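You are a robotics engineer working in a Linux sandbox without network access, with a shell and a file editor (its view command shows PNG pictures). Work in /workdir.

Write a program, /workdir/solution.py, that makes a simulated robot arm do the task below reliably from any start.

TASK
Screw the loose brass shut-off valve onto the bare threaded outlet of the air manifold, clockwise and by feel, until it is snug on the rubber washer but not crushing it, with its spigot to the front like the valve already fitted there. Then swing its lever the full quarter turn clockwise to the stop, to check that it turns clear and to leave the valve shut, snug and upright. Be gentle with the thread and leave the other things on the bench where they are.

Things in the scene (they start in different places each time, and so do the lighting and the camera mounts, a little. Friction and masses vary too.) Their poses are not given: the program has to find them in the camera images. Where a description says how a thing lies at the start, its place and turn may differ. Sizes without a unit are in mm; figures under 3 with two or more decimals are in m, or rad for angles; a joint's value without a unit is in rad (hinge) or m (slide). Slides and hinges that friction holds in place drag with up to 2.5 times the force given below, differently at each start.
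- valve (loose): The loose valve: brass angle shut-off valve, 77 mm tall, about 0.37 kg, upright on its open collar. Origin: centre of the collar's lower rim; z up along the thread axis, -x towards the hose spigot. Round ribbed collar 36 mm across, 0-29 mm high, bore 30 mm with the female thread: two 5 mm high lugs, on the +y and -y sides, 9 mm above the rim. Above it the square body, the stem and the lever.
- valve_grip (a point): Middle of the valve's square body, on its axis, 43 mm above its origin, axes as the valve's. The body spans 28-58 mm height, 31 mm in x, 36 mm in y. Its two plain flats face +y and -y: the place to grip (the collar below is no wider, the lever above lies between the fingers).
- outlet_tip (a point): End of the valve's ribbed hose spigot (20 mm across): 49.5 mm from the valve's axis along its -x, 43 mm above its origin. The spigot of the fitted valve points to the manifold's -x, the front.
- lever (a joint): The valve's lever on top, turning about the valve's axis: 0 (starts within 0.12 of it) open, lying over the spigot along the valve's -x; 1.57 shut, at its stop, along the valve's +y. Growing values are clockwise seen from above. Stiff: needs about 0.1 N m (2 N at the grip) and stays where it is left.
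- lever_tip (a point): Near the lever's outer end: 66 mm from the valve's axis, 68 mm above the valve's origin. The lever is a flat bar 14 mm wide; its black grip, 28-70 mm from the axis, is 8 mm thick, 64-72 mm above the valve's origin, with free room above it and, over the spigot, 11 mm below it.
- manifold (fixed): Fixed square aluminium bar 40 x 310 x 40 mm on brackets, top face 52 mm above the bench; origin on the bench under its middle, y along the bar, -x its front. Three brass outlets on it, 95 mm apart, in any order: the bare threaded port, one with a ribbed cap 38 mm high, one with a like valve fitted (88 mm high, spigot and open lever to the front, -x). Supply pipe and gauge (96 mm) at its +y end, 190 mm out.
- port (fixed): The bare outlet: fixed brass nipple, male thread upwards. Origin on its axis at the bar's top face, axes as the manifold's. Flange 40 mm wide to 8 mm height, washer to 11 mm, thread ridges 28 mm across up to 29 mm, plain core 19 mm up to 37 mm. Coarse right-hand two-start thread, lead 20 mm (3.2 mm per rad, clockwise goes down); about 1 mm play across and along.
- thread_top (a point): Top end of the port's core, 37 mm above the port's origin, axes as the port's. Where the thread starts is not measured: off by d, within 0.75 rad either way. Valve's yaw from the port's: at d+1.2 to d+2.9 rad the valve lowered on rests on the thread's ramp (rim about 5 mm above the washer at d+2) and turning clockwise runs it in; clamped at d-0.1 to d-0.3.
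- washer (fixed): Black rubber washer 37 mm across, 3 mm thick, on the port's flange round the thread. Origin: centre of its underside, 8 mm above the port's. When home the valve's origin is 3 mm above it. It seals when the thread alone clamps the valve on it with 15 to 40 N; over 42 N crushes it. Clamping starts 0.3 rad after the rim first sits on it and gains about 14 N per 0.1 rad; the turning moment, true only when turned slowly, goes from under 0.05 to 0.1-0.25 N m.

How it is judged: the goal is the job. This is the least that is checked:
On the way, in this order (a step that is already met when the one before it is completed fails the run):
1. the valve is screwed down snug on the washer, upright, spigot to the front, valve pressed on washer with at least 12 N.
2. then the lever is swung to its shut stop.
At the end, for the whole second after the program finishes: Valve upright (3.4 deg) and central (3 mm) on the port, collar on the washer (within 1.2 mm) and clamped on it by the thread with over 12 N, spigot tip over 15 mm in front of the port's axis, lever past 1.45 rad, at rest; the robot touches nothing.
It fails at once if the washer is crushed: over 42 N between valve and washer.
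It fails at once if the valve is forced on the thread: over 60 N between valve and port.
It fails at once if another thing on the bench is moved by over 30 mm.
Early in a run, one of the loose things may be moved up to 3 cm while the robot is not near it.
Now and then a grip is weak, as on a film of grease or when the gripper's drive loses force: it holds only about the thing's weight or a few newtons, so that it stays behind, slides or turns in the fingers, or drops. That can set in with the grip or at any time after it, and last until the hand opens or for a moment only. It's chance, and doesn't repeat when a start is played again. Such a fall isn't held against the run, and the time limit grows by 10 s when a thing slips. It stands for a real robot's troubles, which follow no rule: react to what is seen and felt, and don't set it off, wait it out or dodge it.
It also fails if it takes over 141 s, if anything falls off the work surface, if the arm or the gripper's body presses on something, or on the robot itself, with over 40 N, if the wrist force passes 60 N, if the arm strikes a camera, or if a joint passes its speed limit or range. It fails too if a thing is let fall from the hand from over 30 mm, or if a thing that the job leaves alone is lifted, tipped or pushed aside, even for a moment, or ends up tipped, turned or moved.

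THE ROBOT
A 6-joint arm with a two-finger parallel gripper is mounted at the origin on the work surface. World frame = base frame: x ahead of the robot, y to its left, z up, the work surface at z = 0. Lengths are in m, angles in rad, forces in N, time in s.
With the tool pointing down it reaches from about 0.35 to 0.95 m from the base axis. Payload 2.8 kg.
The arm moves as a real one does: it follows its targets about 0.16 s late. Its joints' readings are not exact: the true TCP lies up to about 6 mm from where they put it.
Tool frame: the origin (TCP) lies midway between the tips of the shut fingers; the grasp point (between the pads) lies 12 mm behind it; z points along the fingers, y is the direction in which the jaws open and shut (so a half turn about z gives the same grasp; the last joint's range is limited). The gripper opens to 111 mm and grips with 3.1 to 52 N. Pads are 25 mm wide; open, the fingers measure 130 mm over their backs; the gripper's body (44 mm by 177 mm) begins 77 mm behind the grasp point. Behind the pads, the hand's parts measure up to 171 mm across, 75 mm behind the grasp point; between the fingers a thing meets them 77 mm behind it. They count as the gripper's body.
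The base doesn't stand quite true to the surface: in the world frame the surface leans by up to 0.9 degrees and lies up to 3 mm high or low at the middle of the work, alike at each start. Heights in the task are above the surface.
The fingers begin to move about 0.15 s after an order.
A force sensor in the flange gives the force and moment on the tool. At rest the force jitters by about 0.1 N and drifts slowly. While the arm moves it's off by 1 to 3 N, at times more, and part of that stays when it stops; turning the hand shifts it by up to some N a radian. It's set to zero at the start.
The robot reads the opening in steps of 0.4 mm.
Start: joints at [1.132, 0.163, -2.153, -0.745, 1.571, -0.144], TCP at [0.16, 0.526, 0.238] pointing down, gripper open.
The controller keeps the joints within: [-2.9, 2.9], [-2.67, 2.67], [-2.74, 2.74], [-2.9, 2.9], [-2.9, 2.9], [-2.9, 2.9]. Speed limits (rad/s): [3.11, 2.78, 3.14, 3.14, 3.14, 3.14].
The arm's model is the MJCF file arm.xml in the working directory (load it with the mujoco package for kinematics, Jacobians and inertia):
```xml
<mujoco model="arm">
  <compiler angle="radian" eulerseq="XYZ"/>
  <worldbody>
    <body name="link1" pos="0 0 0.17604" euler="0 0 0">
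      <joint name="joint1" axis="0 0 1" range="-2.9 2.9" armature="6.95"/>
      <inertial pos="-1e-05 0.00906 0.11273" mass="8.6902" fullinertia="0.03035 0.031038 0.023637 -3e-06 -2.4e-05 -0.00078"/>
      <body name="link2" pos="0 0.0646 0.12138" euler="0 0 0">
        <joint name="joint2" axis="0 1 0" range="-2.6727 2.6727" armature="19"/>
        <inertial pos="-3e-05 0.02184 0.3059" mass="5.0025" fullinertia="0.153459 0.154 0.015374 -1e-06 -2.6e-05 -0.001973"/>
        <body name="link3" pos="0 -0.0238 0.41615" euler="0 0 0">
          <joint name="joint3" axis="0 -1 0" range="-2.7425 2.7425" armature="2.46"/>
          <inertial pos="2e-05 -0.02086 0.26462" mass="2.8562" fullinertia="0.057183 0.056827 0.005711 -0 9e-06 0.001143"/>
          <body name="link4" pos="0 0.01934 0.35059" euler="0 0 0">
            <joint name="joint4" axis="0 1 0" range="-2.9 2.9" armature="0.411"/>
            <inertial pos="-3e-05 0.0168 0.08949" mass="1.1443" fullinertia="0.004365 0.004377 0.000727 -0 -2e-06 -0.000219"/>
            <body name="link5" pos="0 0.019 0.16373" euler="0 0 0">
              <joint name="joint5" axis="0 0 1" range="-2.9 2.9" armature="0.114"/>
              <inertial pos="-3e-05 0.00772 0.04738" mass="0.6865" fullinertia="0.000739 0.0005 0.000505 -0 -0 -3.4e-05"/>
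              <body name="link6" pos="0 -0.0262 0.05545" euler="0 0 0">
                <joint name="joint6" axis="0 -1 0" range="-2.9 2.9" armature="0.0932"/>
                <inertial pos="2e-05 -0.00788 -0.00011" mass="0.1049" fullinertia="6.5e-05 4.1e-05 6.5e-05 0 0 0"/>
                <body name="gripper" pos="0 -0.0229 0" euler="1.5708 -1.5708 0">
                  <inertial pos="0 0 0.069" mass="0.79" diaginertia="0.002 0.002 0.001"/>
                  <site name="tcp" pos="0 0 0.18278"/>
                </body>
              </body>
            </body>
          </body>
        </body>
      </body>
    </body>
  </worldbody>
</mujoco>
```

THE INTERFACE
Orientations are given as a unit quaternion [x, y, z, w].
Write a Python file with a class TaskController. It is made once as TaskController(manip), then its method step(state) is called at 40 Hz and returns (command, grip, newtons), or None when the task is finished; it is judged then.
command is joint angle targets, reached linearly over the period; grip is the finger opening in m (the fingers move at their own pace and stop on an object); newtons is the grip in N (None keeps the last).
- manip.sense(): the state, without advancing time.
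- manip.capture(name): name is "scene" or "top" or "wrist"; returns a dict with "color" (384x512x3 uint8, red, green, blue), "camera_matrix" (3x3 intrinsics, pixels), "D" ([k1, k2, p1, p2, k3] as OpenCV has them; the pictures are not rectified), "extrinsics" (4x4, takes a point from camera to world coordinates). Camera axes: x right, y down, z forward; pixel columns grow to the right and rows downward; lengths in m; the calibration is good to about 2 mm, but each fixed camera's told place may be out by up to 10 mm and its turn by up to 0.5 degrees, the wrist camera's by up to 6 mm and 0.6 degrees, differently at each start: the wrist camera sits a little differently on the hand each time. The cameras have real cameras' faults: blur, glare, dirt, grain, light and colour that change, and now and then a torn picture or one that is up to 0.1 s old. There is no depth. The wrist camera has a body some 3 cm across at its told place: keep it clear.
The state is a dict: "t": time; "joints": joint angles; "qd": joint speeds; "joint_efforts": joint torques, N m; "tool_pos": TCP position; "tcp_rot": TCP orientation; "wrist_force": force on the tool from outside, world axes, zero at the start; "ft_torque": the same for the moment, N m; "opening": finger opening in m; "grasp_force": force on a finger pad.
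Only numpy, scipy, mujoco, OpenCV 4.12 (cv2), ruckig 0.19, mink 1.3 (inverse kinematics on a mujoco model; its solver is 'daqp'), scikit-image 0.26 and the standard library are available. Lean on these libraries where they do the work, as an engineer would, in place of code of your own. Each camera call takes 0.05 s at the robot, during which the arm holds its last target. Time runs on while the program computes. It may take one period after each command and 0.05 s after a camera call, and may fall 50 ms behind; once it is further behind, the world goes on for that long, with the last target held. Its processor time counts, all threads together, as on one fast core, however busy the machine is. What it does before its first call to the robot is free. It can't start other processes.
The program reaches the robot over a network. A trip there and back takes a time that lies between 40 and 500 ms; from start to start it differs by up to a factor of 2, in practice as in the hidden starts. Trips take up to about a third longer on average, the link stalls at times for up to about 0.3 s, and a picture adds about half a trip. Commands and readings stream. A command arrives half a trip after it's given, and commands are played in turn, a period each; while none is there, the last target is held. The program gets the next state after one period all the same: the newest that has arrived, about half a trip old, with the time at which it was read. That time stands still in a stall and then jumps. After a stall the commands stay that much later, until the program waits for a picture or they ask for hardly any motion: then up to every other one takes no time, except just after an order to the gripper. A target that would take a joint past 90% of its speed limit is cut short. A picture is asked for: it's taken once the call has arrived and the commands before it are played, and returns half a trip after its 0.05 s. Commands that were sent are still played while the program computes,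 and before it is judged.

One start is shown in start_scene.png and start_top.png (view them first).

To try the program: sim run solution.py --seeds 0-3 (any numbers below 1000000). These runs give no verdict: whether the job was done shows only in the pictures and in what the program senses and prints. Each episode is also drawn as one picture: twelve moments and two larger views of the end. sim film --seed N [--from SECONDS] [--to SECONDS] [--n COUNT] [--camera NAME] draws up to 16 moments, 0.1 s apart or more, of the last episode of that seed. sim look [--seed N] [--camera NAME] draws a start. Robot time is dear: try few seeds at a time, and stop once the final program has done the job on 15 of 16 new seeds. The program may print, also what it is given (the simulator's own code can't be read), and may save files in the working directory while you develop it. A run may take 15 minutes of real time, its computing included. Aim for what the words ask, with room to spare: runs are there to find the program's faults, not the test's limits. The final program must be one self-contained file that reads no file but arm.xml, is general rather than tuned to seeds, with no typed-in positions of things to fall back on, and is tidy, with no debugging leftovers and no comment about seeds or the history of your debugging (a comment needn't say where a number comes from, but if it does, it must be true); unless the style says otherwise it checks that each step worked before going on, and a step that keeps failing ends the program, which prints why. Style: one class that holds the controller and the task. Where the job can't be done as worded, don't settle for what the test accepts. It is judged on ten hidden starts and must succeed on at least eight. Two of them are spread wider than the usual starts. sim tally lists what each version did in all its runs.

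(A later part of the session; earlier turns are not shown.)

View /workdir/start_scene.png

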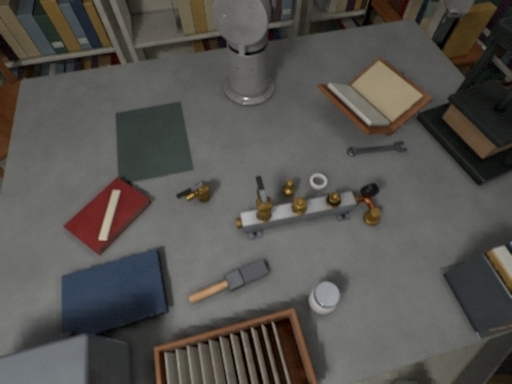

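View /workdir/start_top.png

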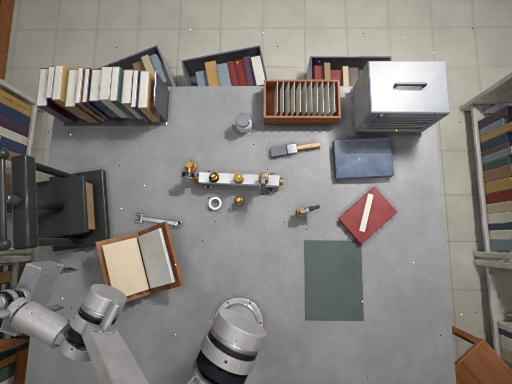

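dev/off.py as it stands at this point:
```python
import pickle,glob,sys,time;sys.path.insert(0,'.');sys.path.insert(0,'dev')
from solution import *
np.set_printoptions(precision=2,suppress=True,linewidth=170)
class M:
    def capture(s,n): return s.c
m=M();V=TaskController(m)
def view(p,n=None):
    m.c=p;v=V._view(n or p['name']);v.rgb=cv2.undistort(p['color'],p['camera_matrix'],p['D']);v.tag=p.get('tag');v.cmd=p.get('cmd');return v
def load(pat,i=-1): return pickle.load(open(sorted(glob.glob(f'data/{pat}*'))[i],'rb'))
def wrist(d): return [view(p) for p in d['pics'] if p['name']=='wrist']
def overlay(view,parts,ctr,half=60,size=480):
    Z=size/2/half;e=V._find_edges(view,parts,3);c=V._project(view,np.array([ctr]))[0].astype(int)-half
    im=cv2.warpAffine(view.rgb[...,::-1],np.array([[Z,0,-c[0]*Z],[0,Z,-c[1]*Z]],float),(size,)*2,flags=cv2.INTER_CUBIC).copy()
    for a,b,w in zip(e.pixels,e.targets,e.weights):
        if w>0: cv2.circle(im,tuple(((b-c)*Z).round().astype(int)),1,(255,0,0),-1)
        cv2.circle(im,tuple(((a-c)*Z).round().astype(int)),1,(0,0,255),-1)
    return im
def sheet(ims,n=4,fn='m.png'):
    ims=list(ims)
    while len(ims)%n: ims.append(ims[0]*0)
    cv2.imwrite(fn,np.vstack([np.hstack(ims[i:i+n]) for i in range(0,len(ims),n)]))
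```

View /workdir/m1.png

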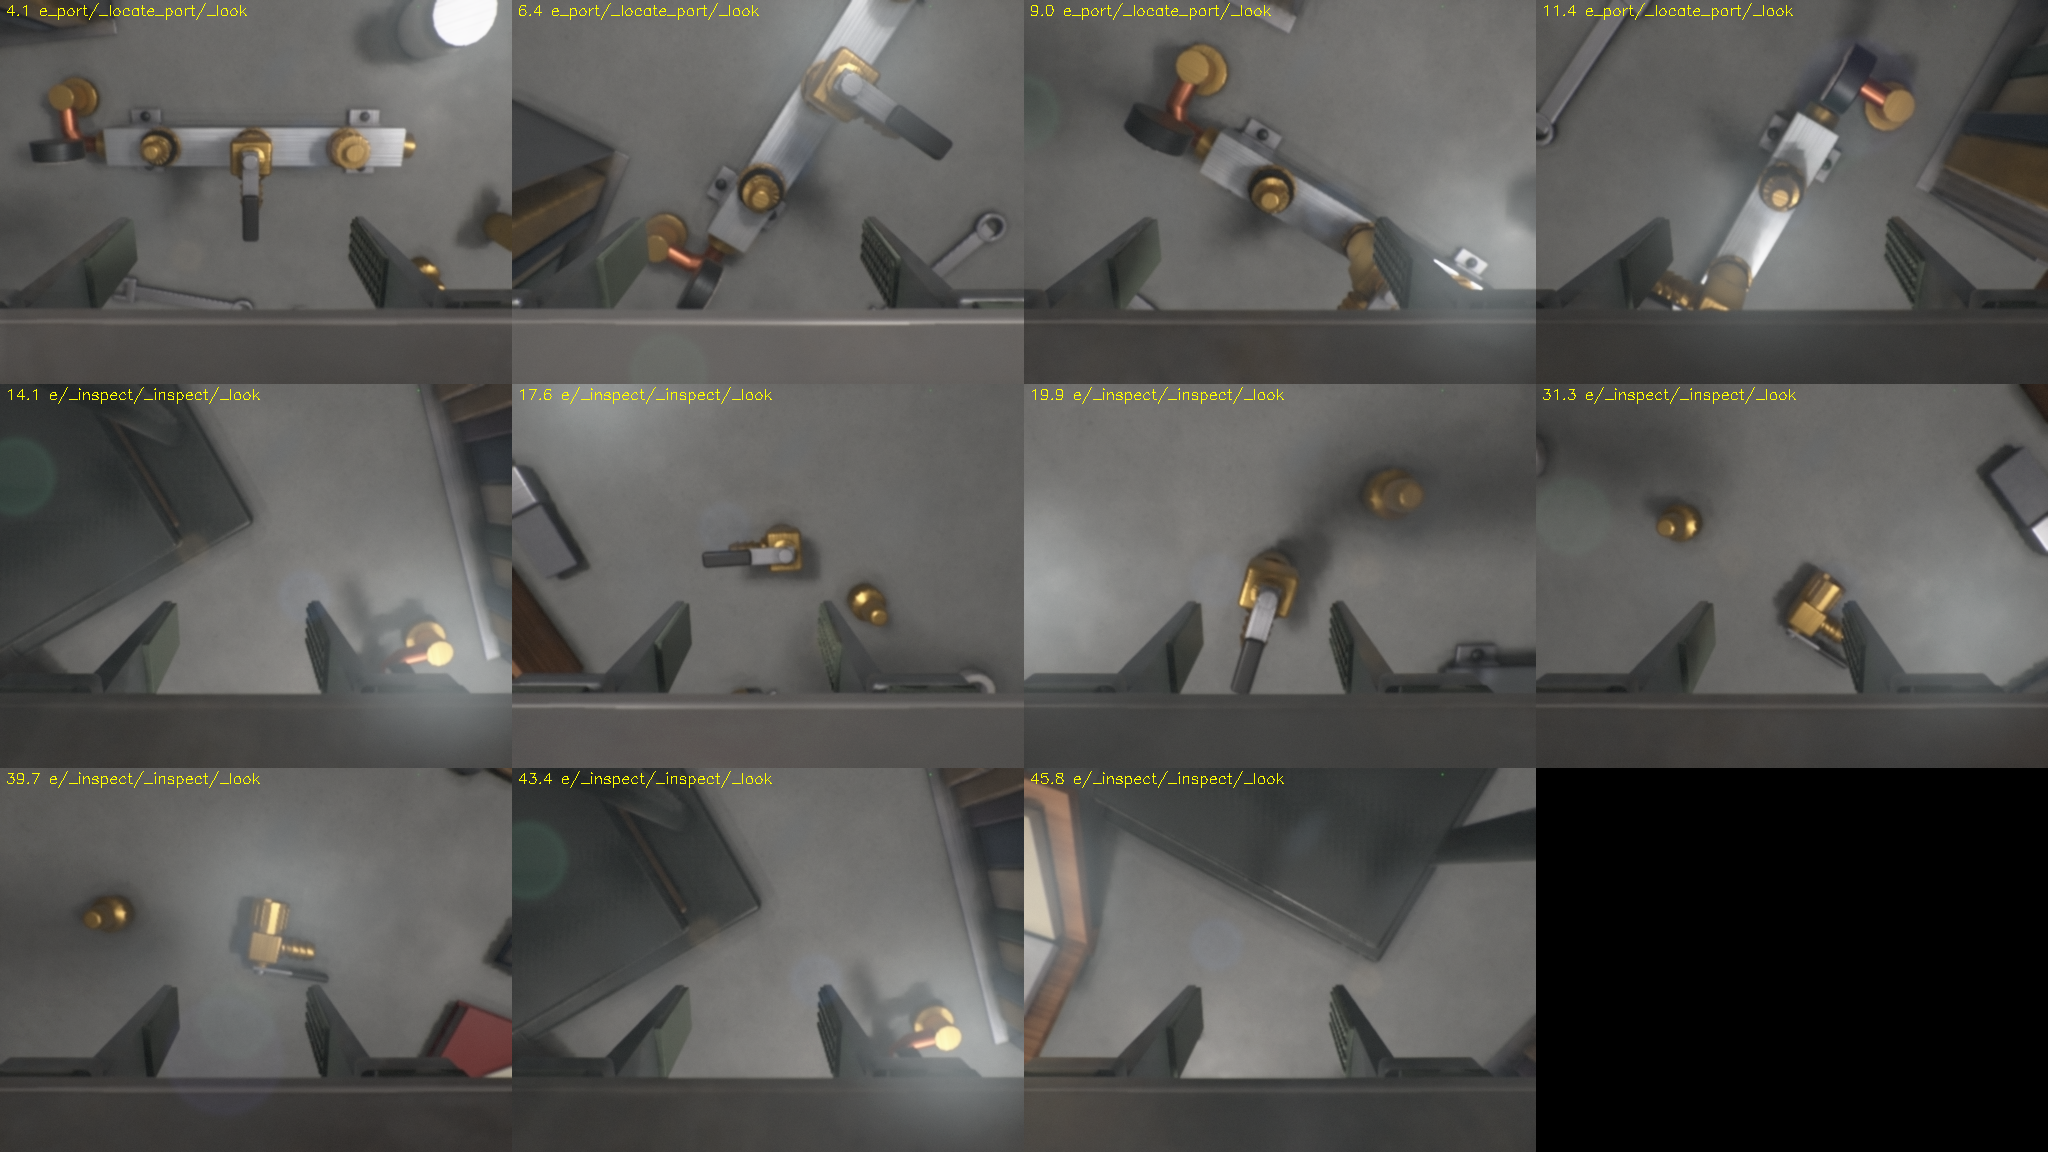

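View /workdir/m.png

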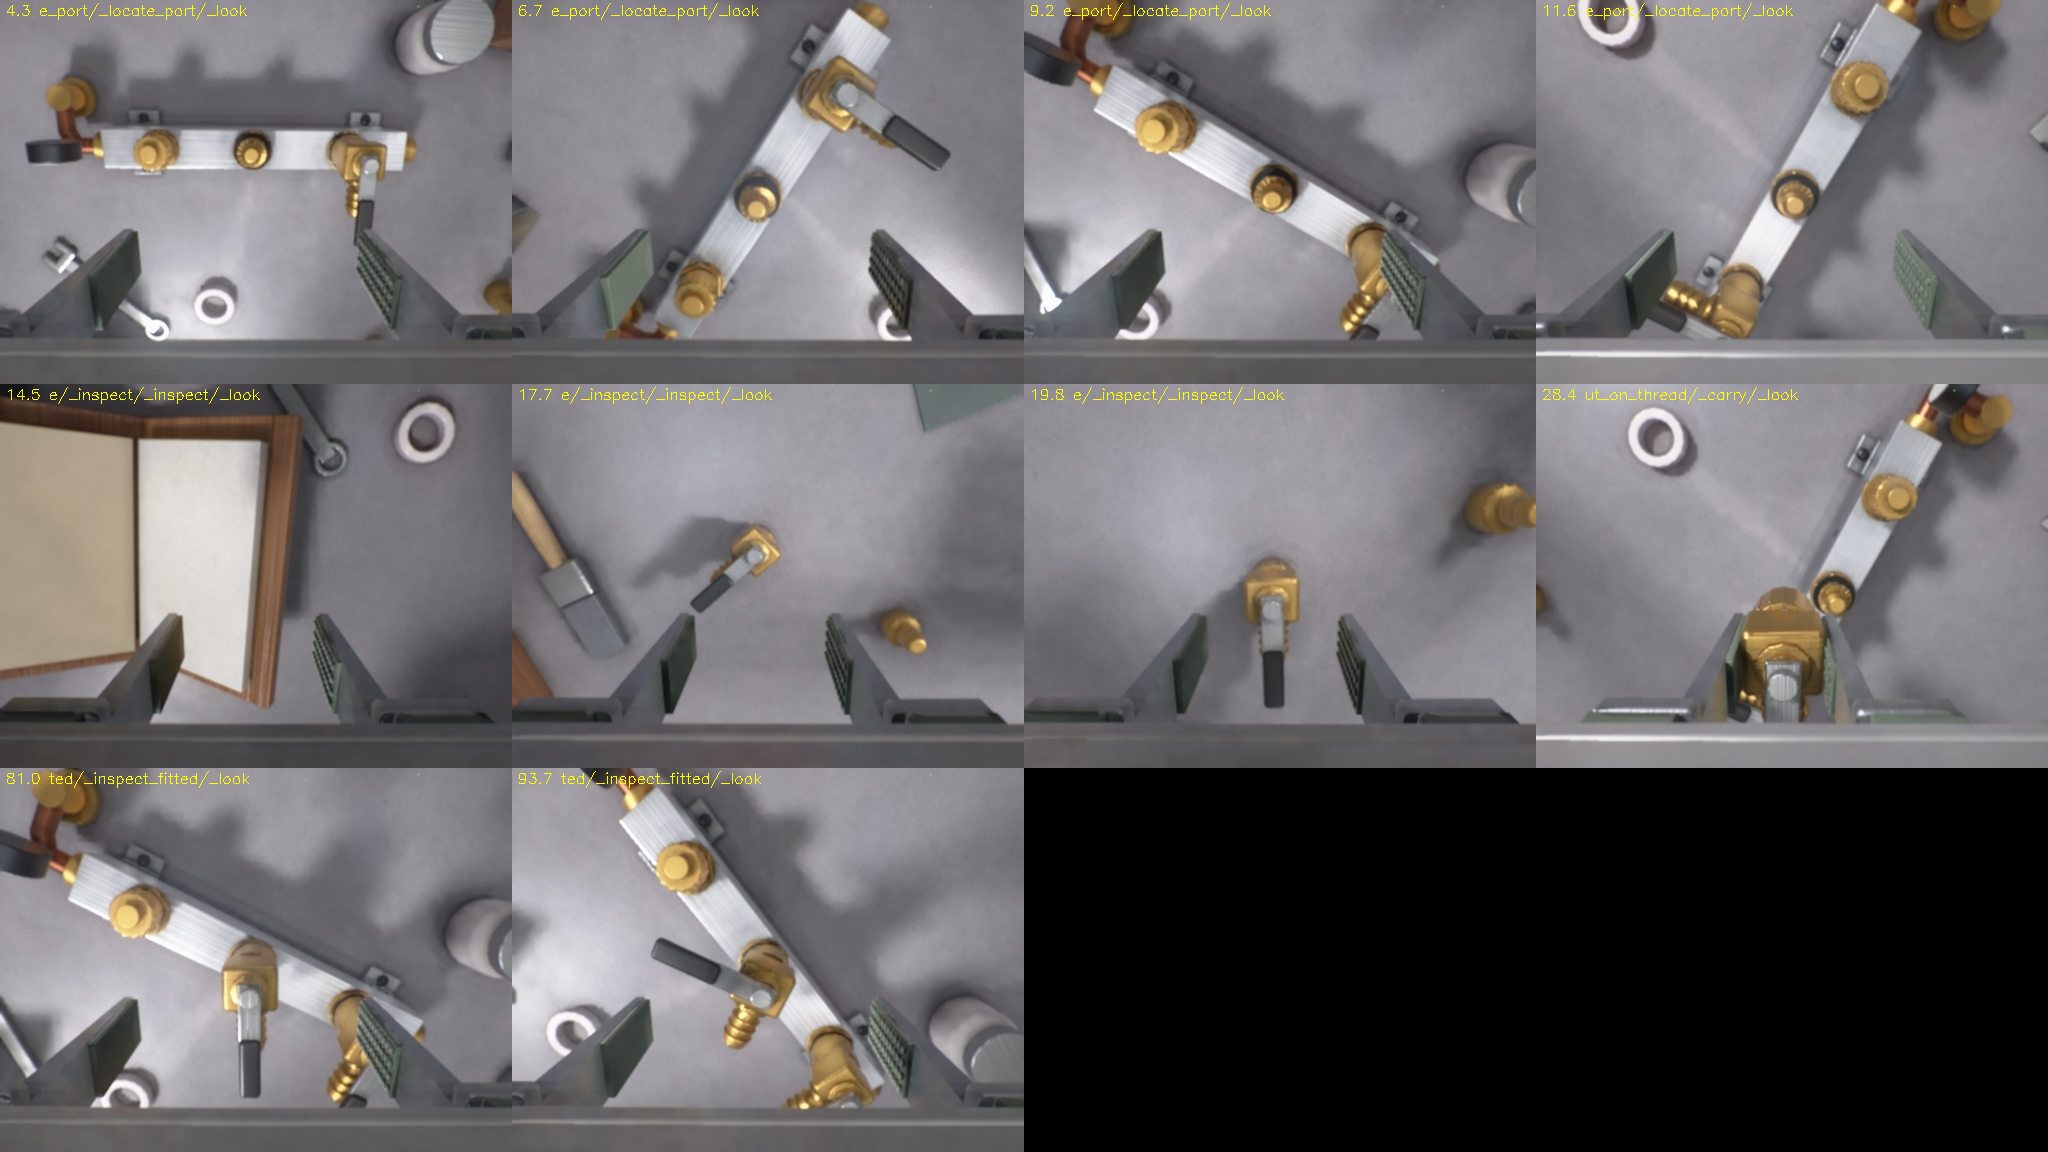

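```bash
cd /workdir && cat dev/pl.py; python dev/pl.py 1799221187160 20 30 p1.png; python dev/pl.py 1799221245402 58 80 p2.png; sim film --seed 102 --from 22 --to 30 --camera wrist
```

View /workdir/p1.png

View /workdir/p2.png

```text
import pickle,glob,numpy as np,cv2,sys
sys.path.insert(0,'dev');from plot import plot
fs=sorted(glob.glob('data/r_*'));a=sys.argv[1]
d=pickle.load(open(fs[int(a)] if len(a)<4 else [f for f in fs if a in f][0],'rb'))
L=d['log'];last=None
for l in L:
    if l['tag'].split('/')[0]!=last: print(l['tag'].split('/')[0],round(l['t'],1),end='; ');last=l['tag'].split('/')[0]
L=[l for l in L if float(sys.argv[2])<l['t']<float(sys.argv[3])]
g=lambda k:np.array([l[k] for l in L]);t=g('t');w=g('w');P=d['port'];sm=lambda x:np.convolve(x,np.ones(8)/8,'same')
plot(t,[('Fz',w[:,2]),('side F',np.c_[-w[:,4],w[:,3]]/.228),('Mz',np.c_[w[:,5],sm(w[:,5])]),('xy',1e3*(np.c_[g('pose')[:,:2],g('cmd')[:,:2]]-np.tile(P[:2],2))),('z',1e3*(np.c_[g('pose')[:,2],g('cmd')[:,2]]-P[2]-.028)),('lift',1e3*(g('pose')[:,2]-.0032*g('pose')[:,3])),('yaw',np.c_[g('pose')[:,3],g('cmd')[:,3]]-d['manifold'][3]),('open',np.c_[g('opening')*1e3,g('grasp_force')])],sys.argv[4] if len(sys.argv)>4 else 'p.png',H=150)
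 0.0; _locate_port 1.7; _locate_valve 11.4; _turn_on_bench 19.9; _locate_valve 28.1;  48.9;  0.0; _locate_port 1.8; _locate_valve 11.6; _put_on_thread 19.8; _tighten 66.1; _shut_lever 79.0;  93.7; picture: /workdir/pics/part_5_102.png
```

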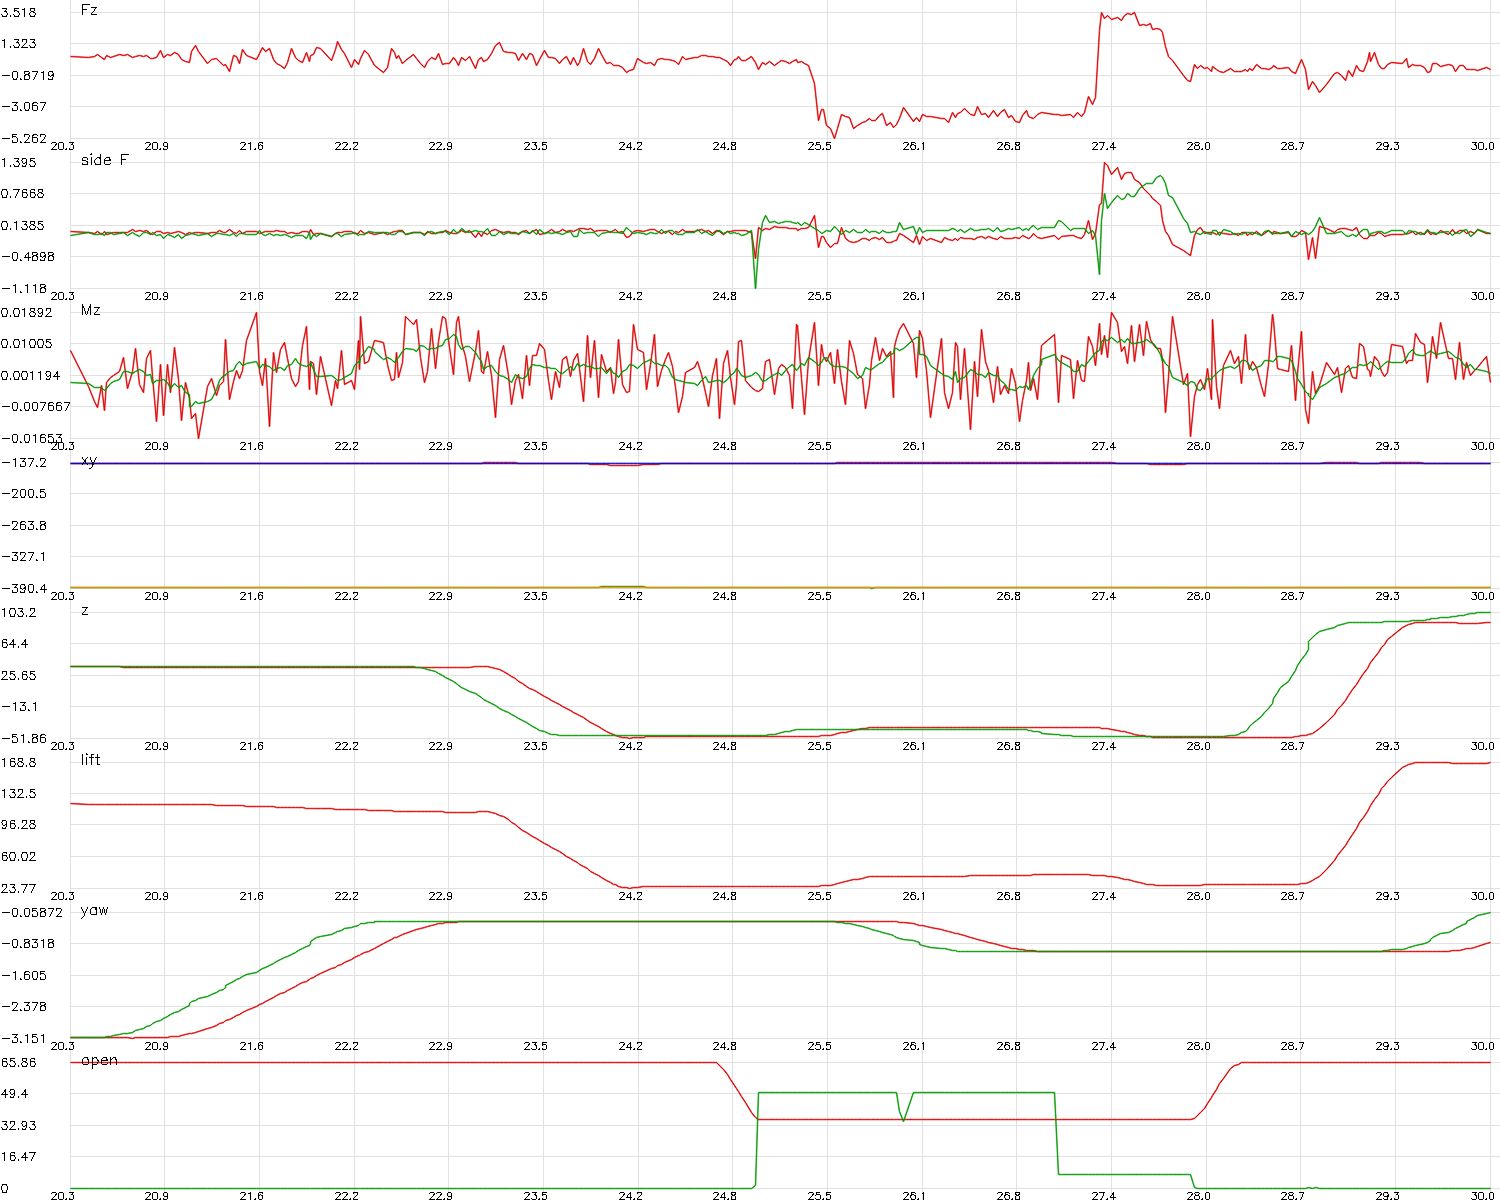

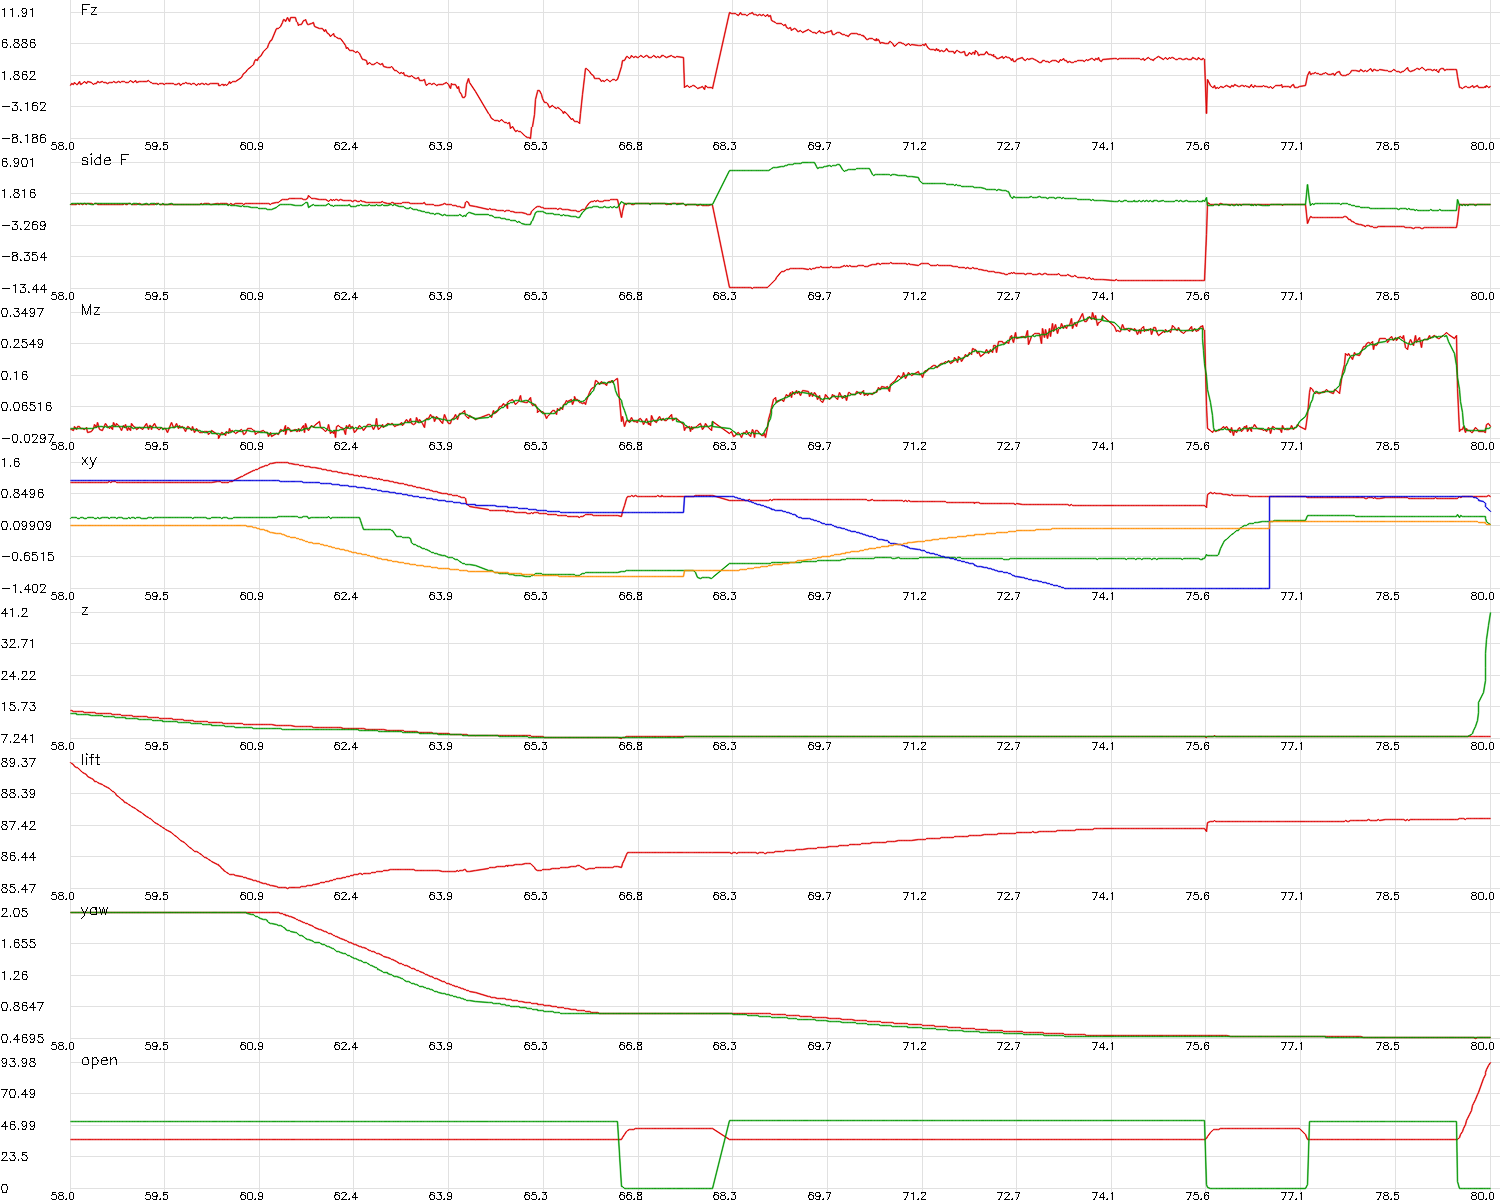

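View /workdir/pics/part_5_102.png

```bash
cd /workdir && sim film --seed 102 --from 26.8 --to 29.8 --camera wrist; sim film --seed 102 --from 26.8 --to 29.8 --camera scene; sim tally | tail -4
```

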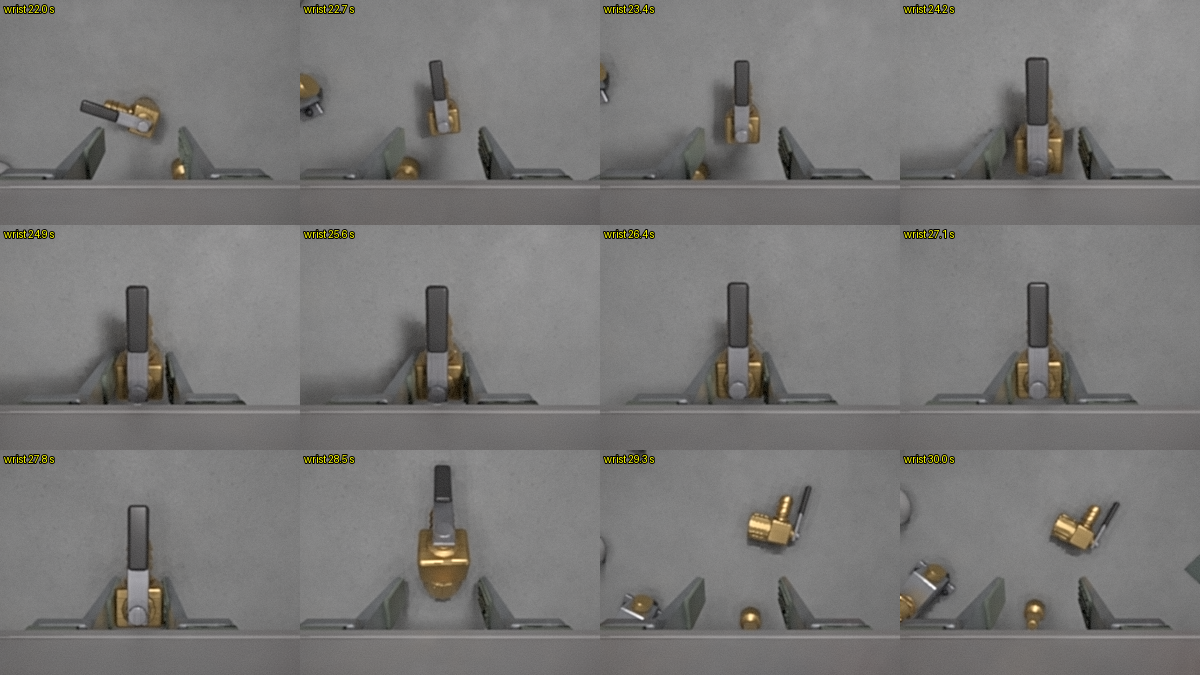

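```text
picture: /workdir/pics/part_6_102.png
picture: /workdir/pics/part_7_102.png
version 12, dev/logged.py: 4 runs, on seeds 2-3,6,8; peak wrist force 27 N, highest fall 0 mm, largest shift of a thing to be left alone 0 mm
version 13, dev/logged.py: 4 runs, on seeds 2,9-11; peak wrist force 13 N, highest fall 0 mm, largest shift of a thing to be left alone 0 mm
version 14, solution.py as it stands: 4 runs, on seeds 100-103; peak wrist force 47 N, highest fall 0 mm, largest shift of a thing to be left alone 0 mm
version 15, dev/logged.py: 2 runs, on seeds 102-103; peak wrist force 20 N, highest fall 7 mm, largest shift of a thing to be left alone 0 mm
```

View /workdir/pics/part_6_102.png

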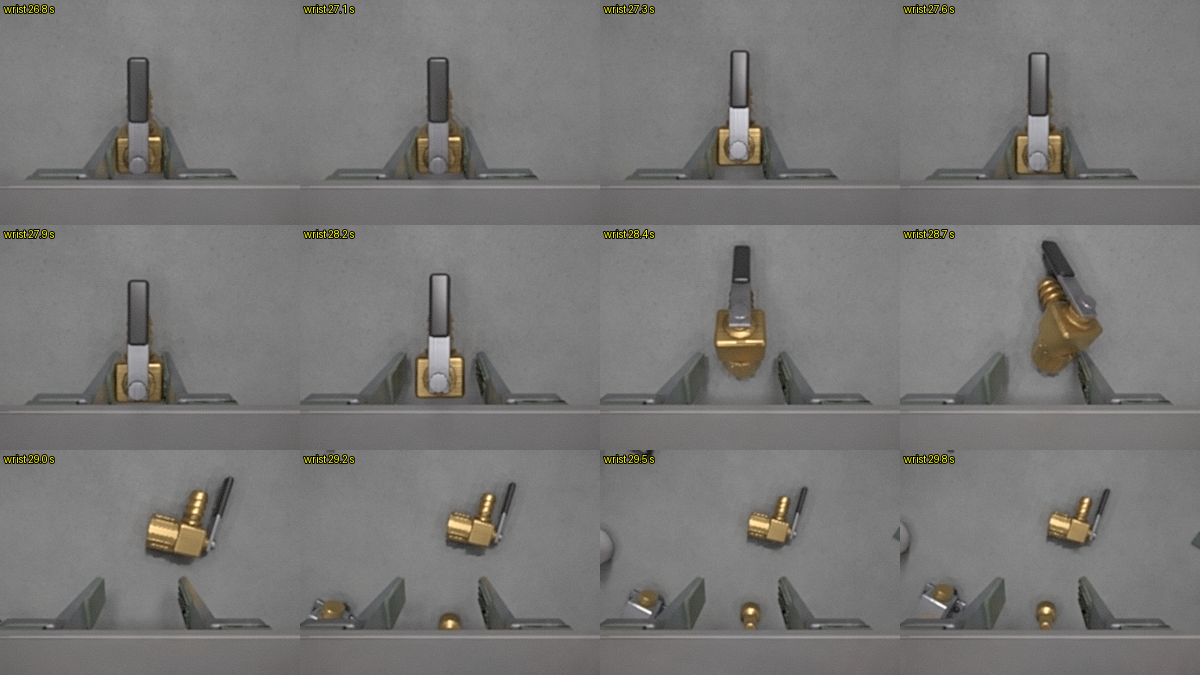

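```bash
cd /workdir && cat > dev/held.py <<'E'
from off import *
import sys
H=[]
for f in sorted(glob.glob('data/r_*'))[-int(sys.argv[1]):]:
    d=pickle.load(open(f,'rb'))
    for p in d['pics']:
        if '_carry' in p['tag']:
            l=[l for l in d['log'] if l['t']>=p['t'] and '_carry' not in l['tag']]
            l=[l for l in d['log'] if l['t']<=p['t']+0.01][-1]
            lev=[n[1][1][4]/1e3 for n in d['notes'] if n[1][0] in('valve both','valve') and n[1][1] is not None and n[0]<p['t']]
            dep=[n[1][1] for n in d['notes'] if n[1][0]=='depth' and n[0]>p['t']]
            H.append(dict(f=f[-10:-4],p=p,hand=np.r_[p['cmd']],lever=lev[-1] if lev else 0,dep=dep[0] if dep else np.nan,pose=l['pose']))
pickle.dump(H,open('data/held.pkl','wb'))
ims=[]
for h in H:
    v=view(h['p']);V.mount=h['p']['mount'];hand=h['hand']
    ahead,left=V._heading(hand[3]),V._heading(hand[3]+np.pi/2)
    def shape(p):
        depth,pitch,x,y,lever=p
        rim=hand[:2]+(x-0.043*pitch)*ahead+y*left
        return V._valve_shape([*rim,hand[2]-depth,hand[3],lever,*(pitch*left)])
    fits=[V._fit([v],shape,[GRIP_HEIGHT+s,pi,0,0,h['lever']],[0.008,0.1,0.004,0.002,0.03]) for s in (.002,.016) for pi in(0,-.2)]
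    print(h['f'],'touch %.1f'%h['dep'],' | '.join('%.1f %.3f %.1f %.1f s%.2f'%(f[0][0]*1e3,f[0][1],f[0][2]*1e3,f[0][3]*1e3,f[1]) for f in fits))
    ims.append(overlay(v,shape(fits[0][0]),hand[:3]+[0,0,.01],80,400))
sheet(ims,5)
E
PYTHONPATH=dev python dev/held.py 18
```

View /workdir/m.png

```text
Traceback (most recent call last):
  File "/workdir/dev/held.py", line 1, in <module>
    from off import *
  File "/workdir/dev/off.py", line 2, in <module>
    from solution import *
  File "/workdir/solution.py", line 5, in <module>
    import cv2
ModuleNotFoundError: No module named 'cv2'
```

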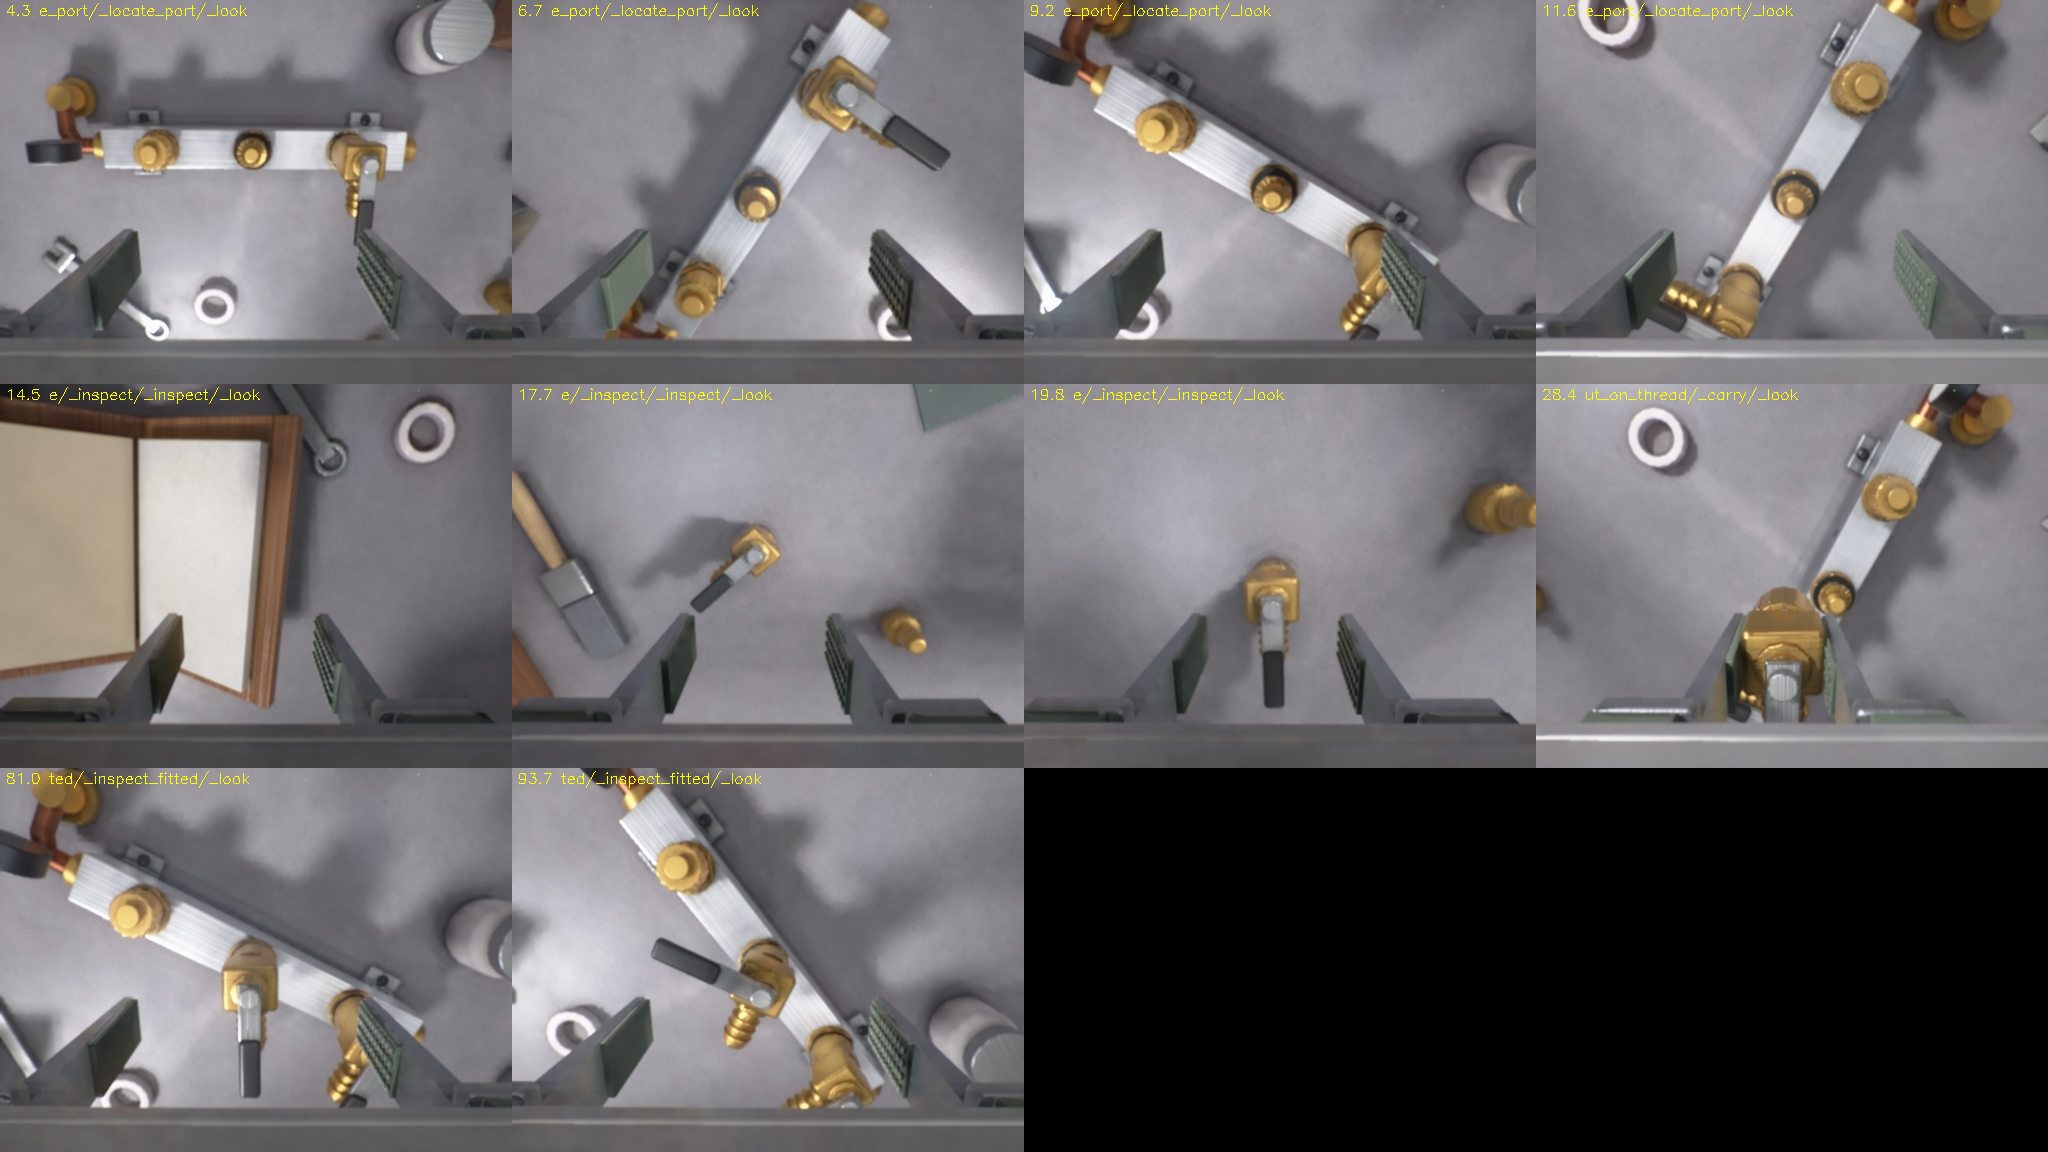

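```bash
cd /workdir && python dev/held.py 18
```

View /workdir/m.png

```text
437289 touch 28.0 33.3 -0.002 -2.0 -0.7 s0.54 | 37.2 -0.054 -4.8 -0.7 s0.47 | 38.5 0.114 1.3 -0.6 s0.45 | 38.2 -0.092 -2.0 -0.7 s0.39
778614 touch 25.6 28.8 -0.008 -1.3 1.5 s0.50 | 28.9 -0.009 -1.3 1.5 s0.50 | 37.2 0.104 0.9 1.5 s0.34 | 35.0 -0.304 6.7 1.6 s0.26
784950 touch 25.7 27.2 -0.014 -0.9 0.9 s0.49 | 27.3 -0.015 -0.9 0.9 s0.48 | 35.7 0.037 -1.1 0.6 s0.36 | 36.5 0.030 -1.6 0.5 s0.36
792983 touch 28.8 31.4 -0.018 -2.2 -0.7 s0.54 | 31.5 -0.019 -2.2 -0.7 s0.54 | 38.6 0.051 -1.5 -1.1 s0.36 | 39.3 0.049 -1.8 -1.2 s0.36
052076 touch 28.6 31.0 -0.020 -1.9 -0.9 s0.55 | 31.0 -0.021 -1.9 -0.9 s0.54 | 37.6 0.052 -1.2 -1.3 s0.35 | 35.8 -0.118 -2.0 -1.1 s0.36
070354 touch 25.1 25.7 -0.017 0.2 0.2 s0.56 | 25.8 -0.018 0.2 0.2 s0.56 | 26.9 0.055 2.7 0.0 s0.38 | 27.1 0.054 2.7 0.0 s0.39
071441 touch 26.8 29.5 0.013 -0.6 0.4 s0.49 | 29.6 0.013 -0.6 0.4 s0.49 | 33.0 0.115 2.5 0.2 s0.33 | 29.9 0.012 -0.7 0.4 s0.50
084165 touch 25.6 30.2 -0.010 -1.9 -1.3 s0.49 | 30.2 -0.011 -1.9 -1.3 s0.49 | 33.6 0.117 1.8 -1.3 s0.36 | 30.8 -0.013 -2.2 -1.3 s0.49
242474 touch 26.5 29.1 0.017 -0.5 0.4 s0.49 | 29.1 0.016 -0.5 0.4 s0.49 | 31.6 0.117 2.8 0.3 s0.33 | 29.3 0.016 -0.6 0.4 s0.49
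245306 touch 27.8 30.7 0.017 -1.8 -0.3 s0.54 | 30.9 0.015 -1.9 -0.4 s0.54 | 32.0 0.087 0.6 -0.4 s0.39 | 31.4 0.004 -1.9 -0.3 s0.52
259603 touch 29.6 32.1 -0.063 -1.8 -0.7 s0.43 | 32.1 -0.064 -1.8 -0.7 s0.43 | 38.3 0.024 -0.3 -1.0 s0.28 | 38.8 0.020 -0.5 -1.0 s0.29
261916 touch 25.8 30.1 -0.010 -2.5 -1.3 s0.49 | 30.1 -0.011 -2.5 -1.3 s0.50 | 33.5 0.117 1.2 -1.3 s0.35 | 32.6 0.032 -1.8 -1.1 s0.36
401465 touch 25.8 36.5 -0.016 -5.2 0.2 s0.46 | 36.7 -0.018 -5.3 0.2 s0.47 | 39.4 0.112 -1.0 0.3 s0.41 | 39.5 -0.012 -2.1 0.2 s0.31
411031 touch 24.4 27.9 -0.028 -0.6 -0.7 s0.59 | 28.0 -0.028 -0.6 -0.7 s0.60 | 34.1 0.087 1.9 -0.8 s0.38 | 33.5 -0.028 0.7 -0.8 s0.32
417367 touch 25.8 29.9 -0.008 -2.3 -1.4 s0.47 | 30.0 -0.010 -2.4 -1.4 s0.47 | 33.6 0.118 1.2 -1.3 s0.36 | 33.7 0.116 1.2 -1.3 s0.36
449152 touch 25.3 27.1 -0.014 -0.8 0.8 s0.56 | 25.3 -0.040 -1.2 0.9 s0.54 | 30.4 0.125 3.6 0.4 s0.29 | 30.9 0.048 0.5 0.5 s0.38
449152 touch 24.5 26.2 0.004 -0.8 1.3 s0.51 | 24.4 -0.025 -1.1 1.4 s0.48 | 39.2 0.110 -0.5 0.4 s0.30 | 40.5 -0.125 0.1 0.7 s0.20
245402 touch 24.2 30.0 -0.013 -2.2 -0.2 s0.47 | 30.2 -0.014 -2.3 -0.1 s0.47 | 34.8 0.052 -1.3 -0.2 s0.34 | 33.8 0.043 -1.3 -0.2 s0.36
```

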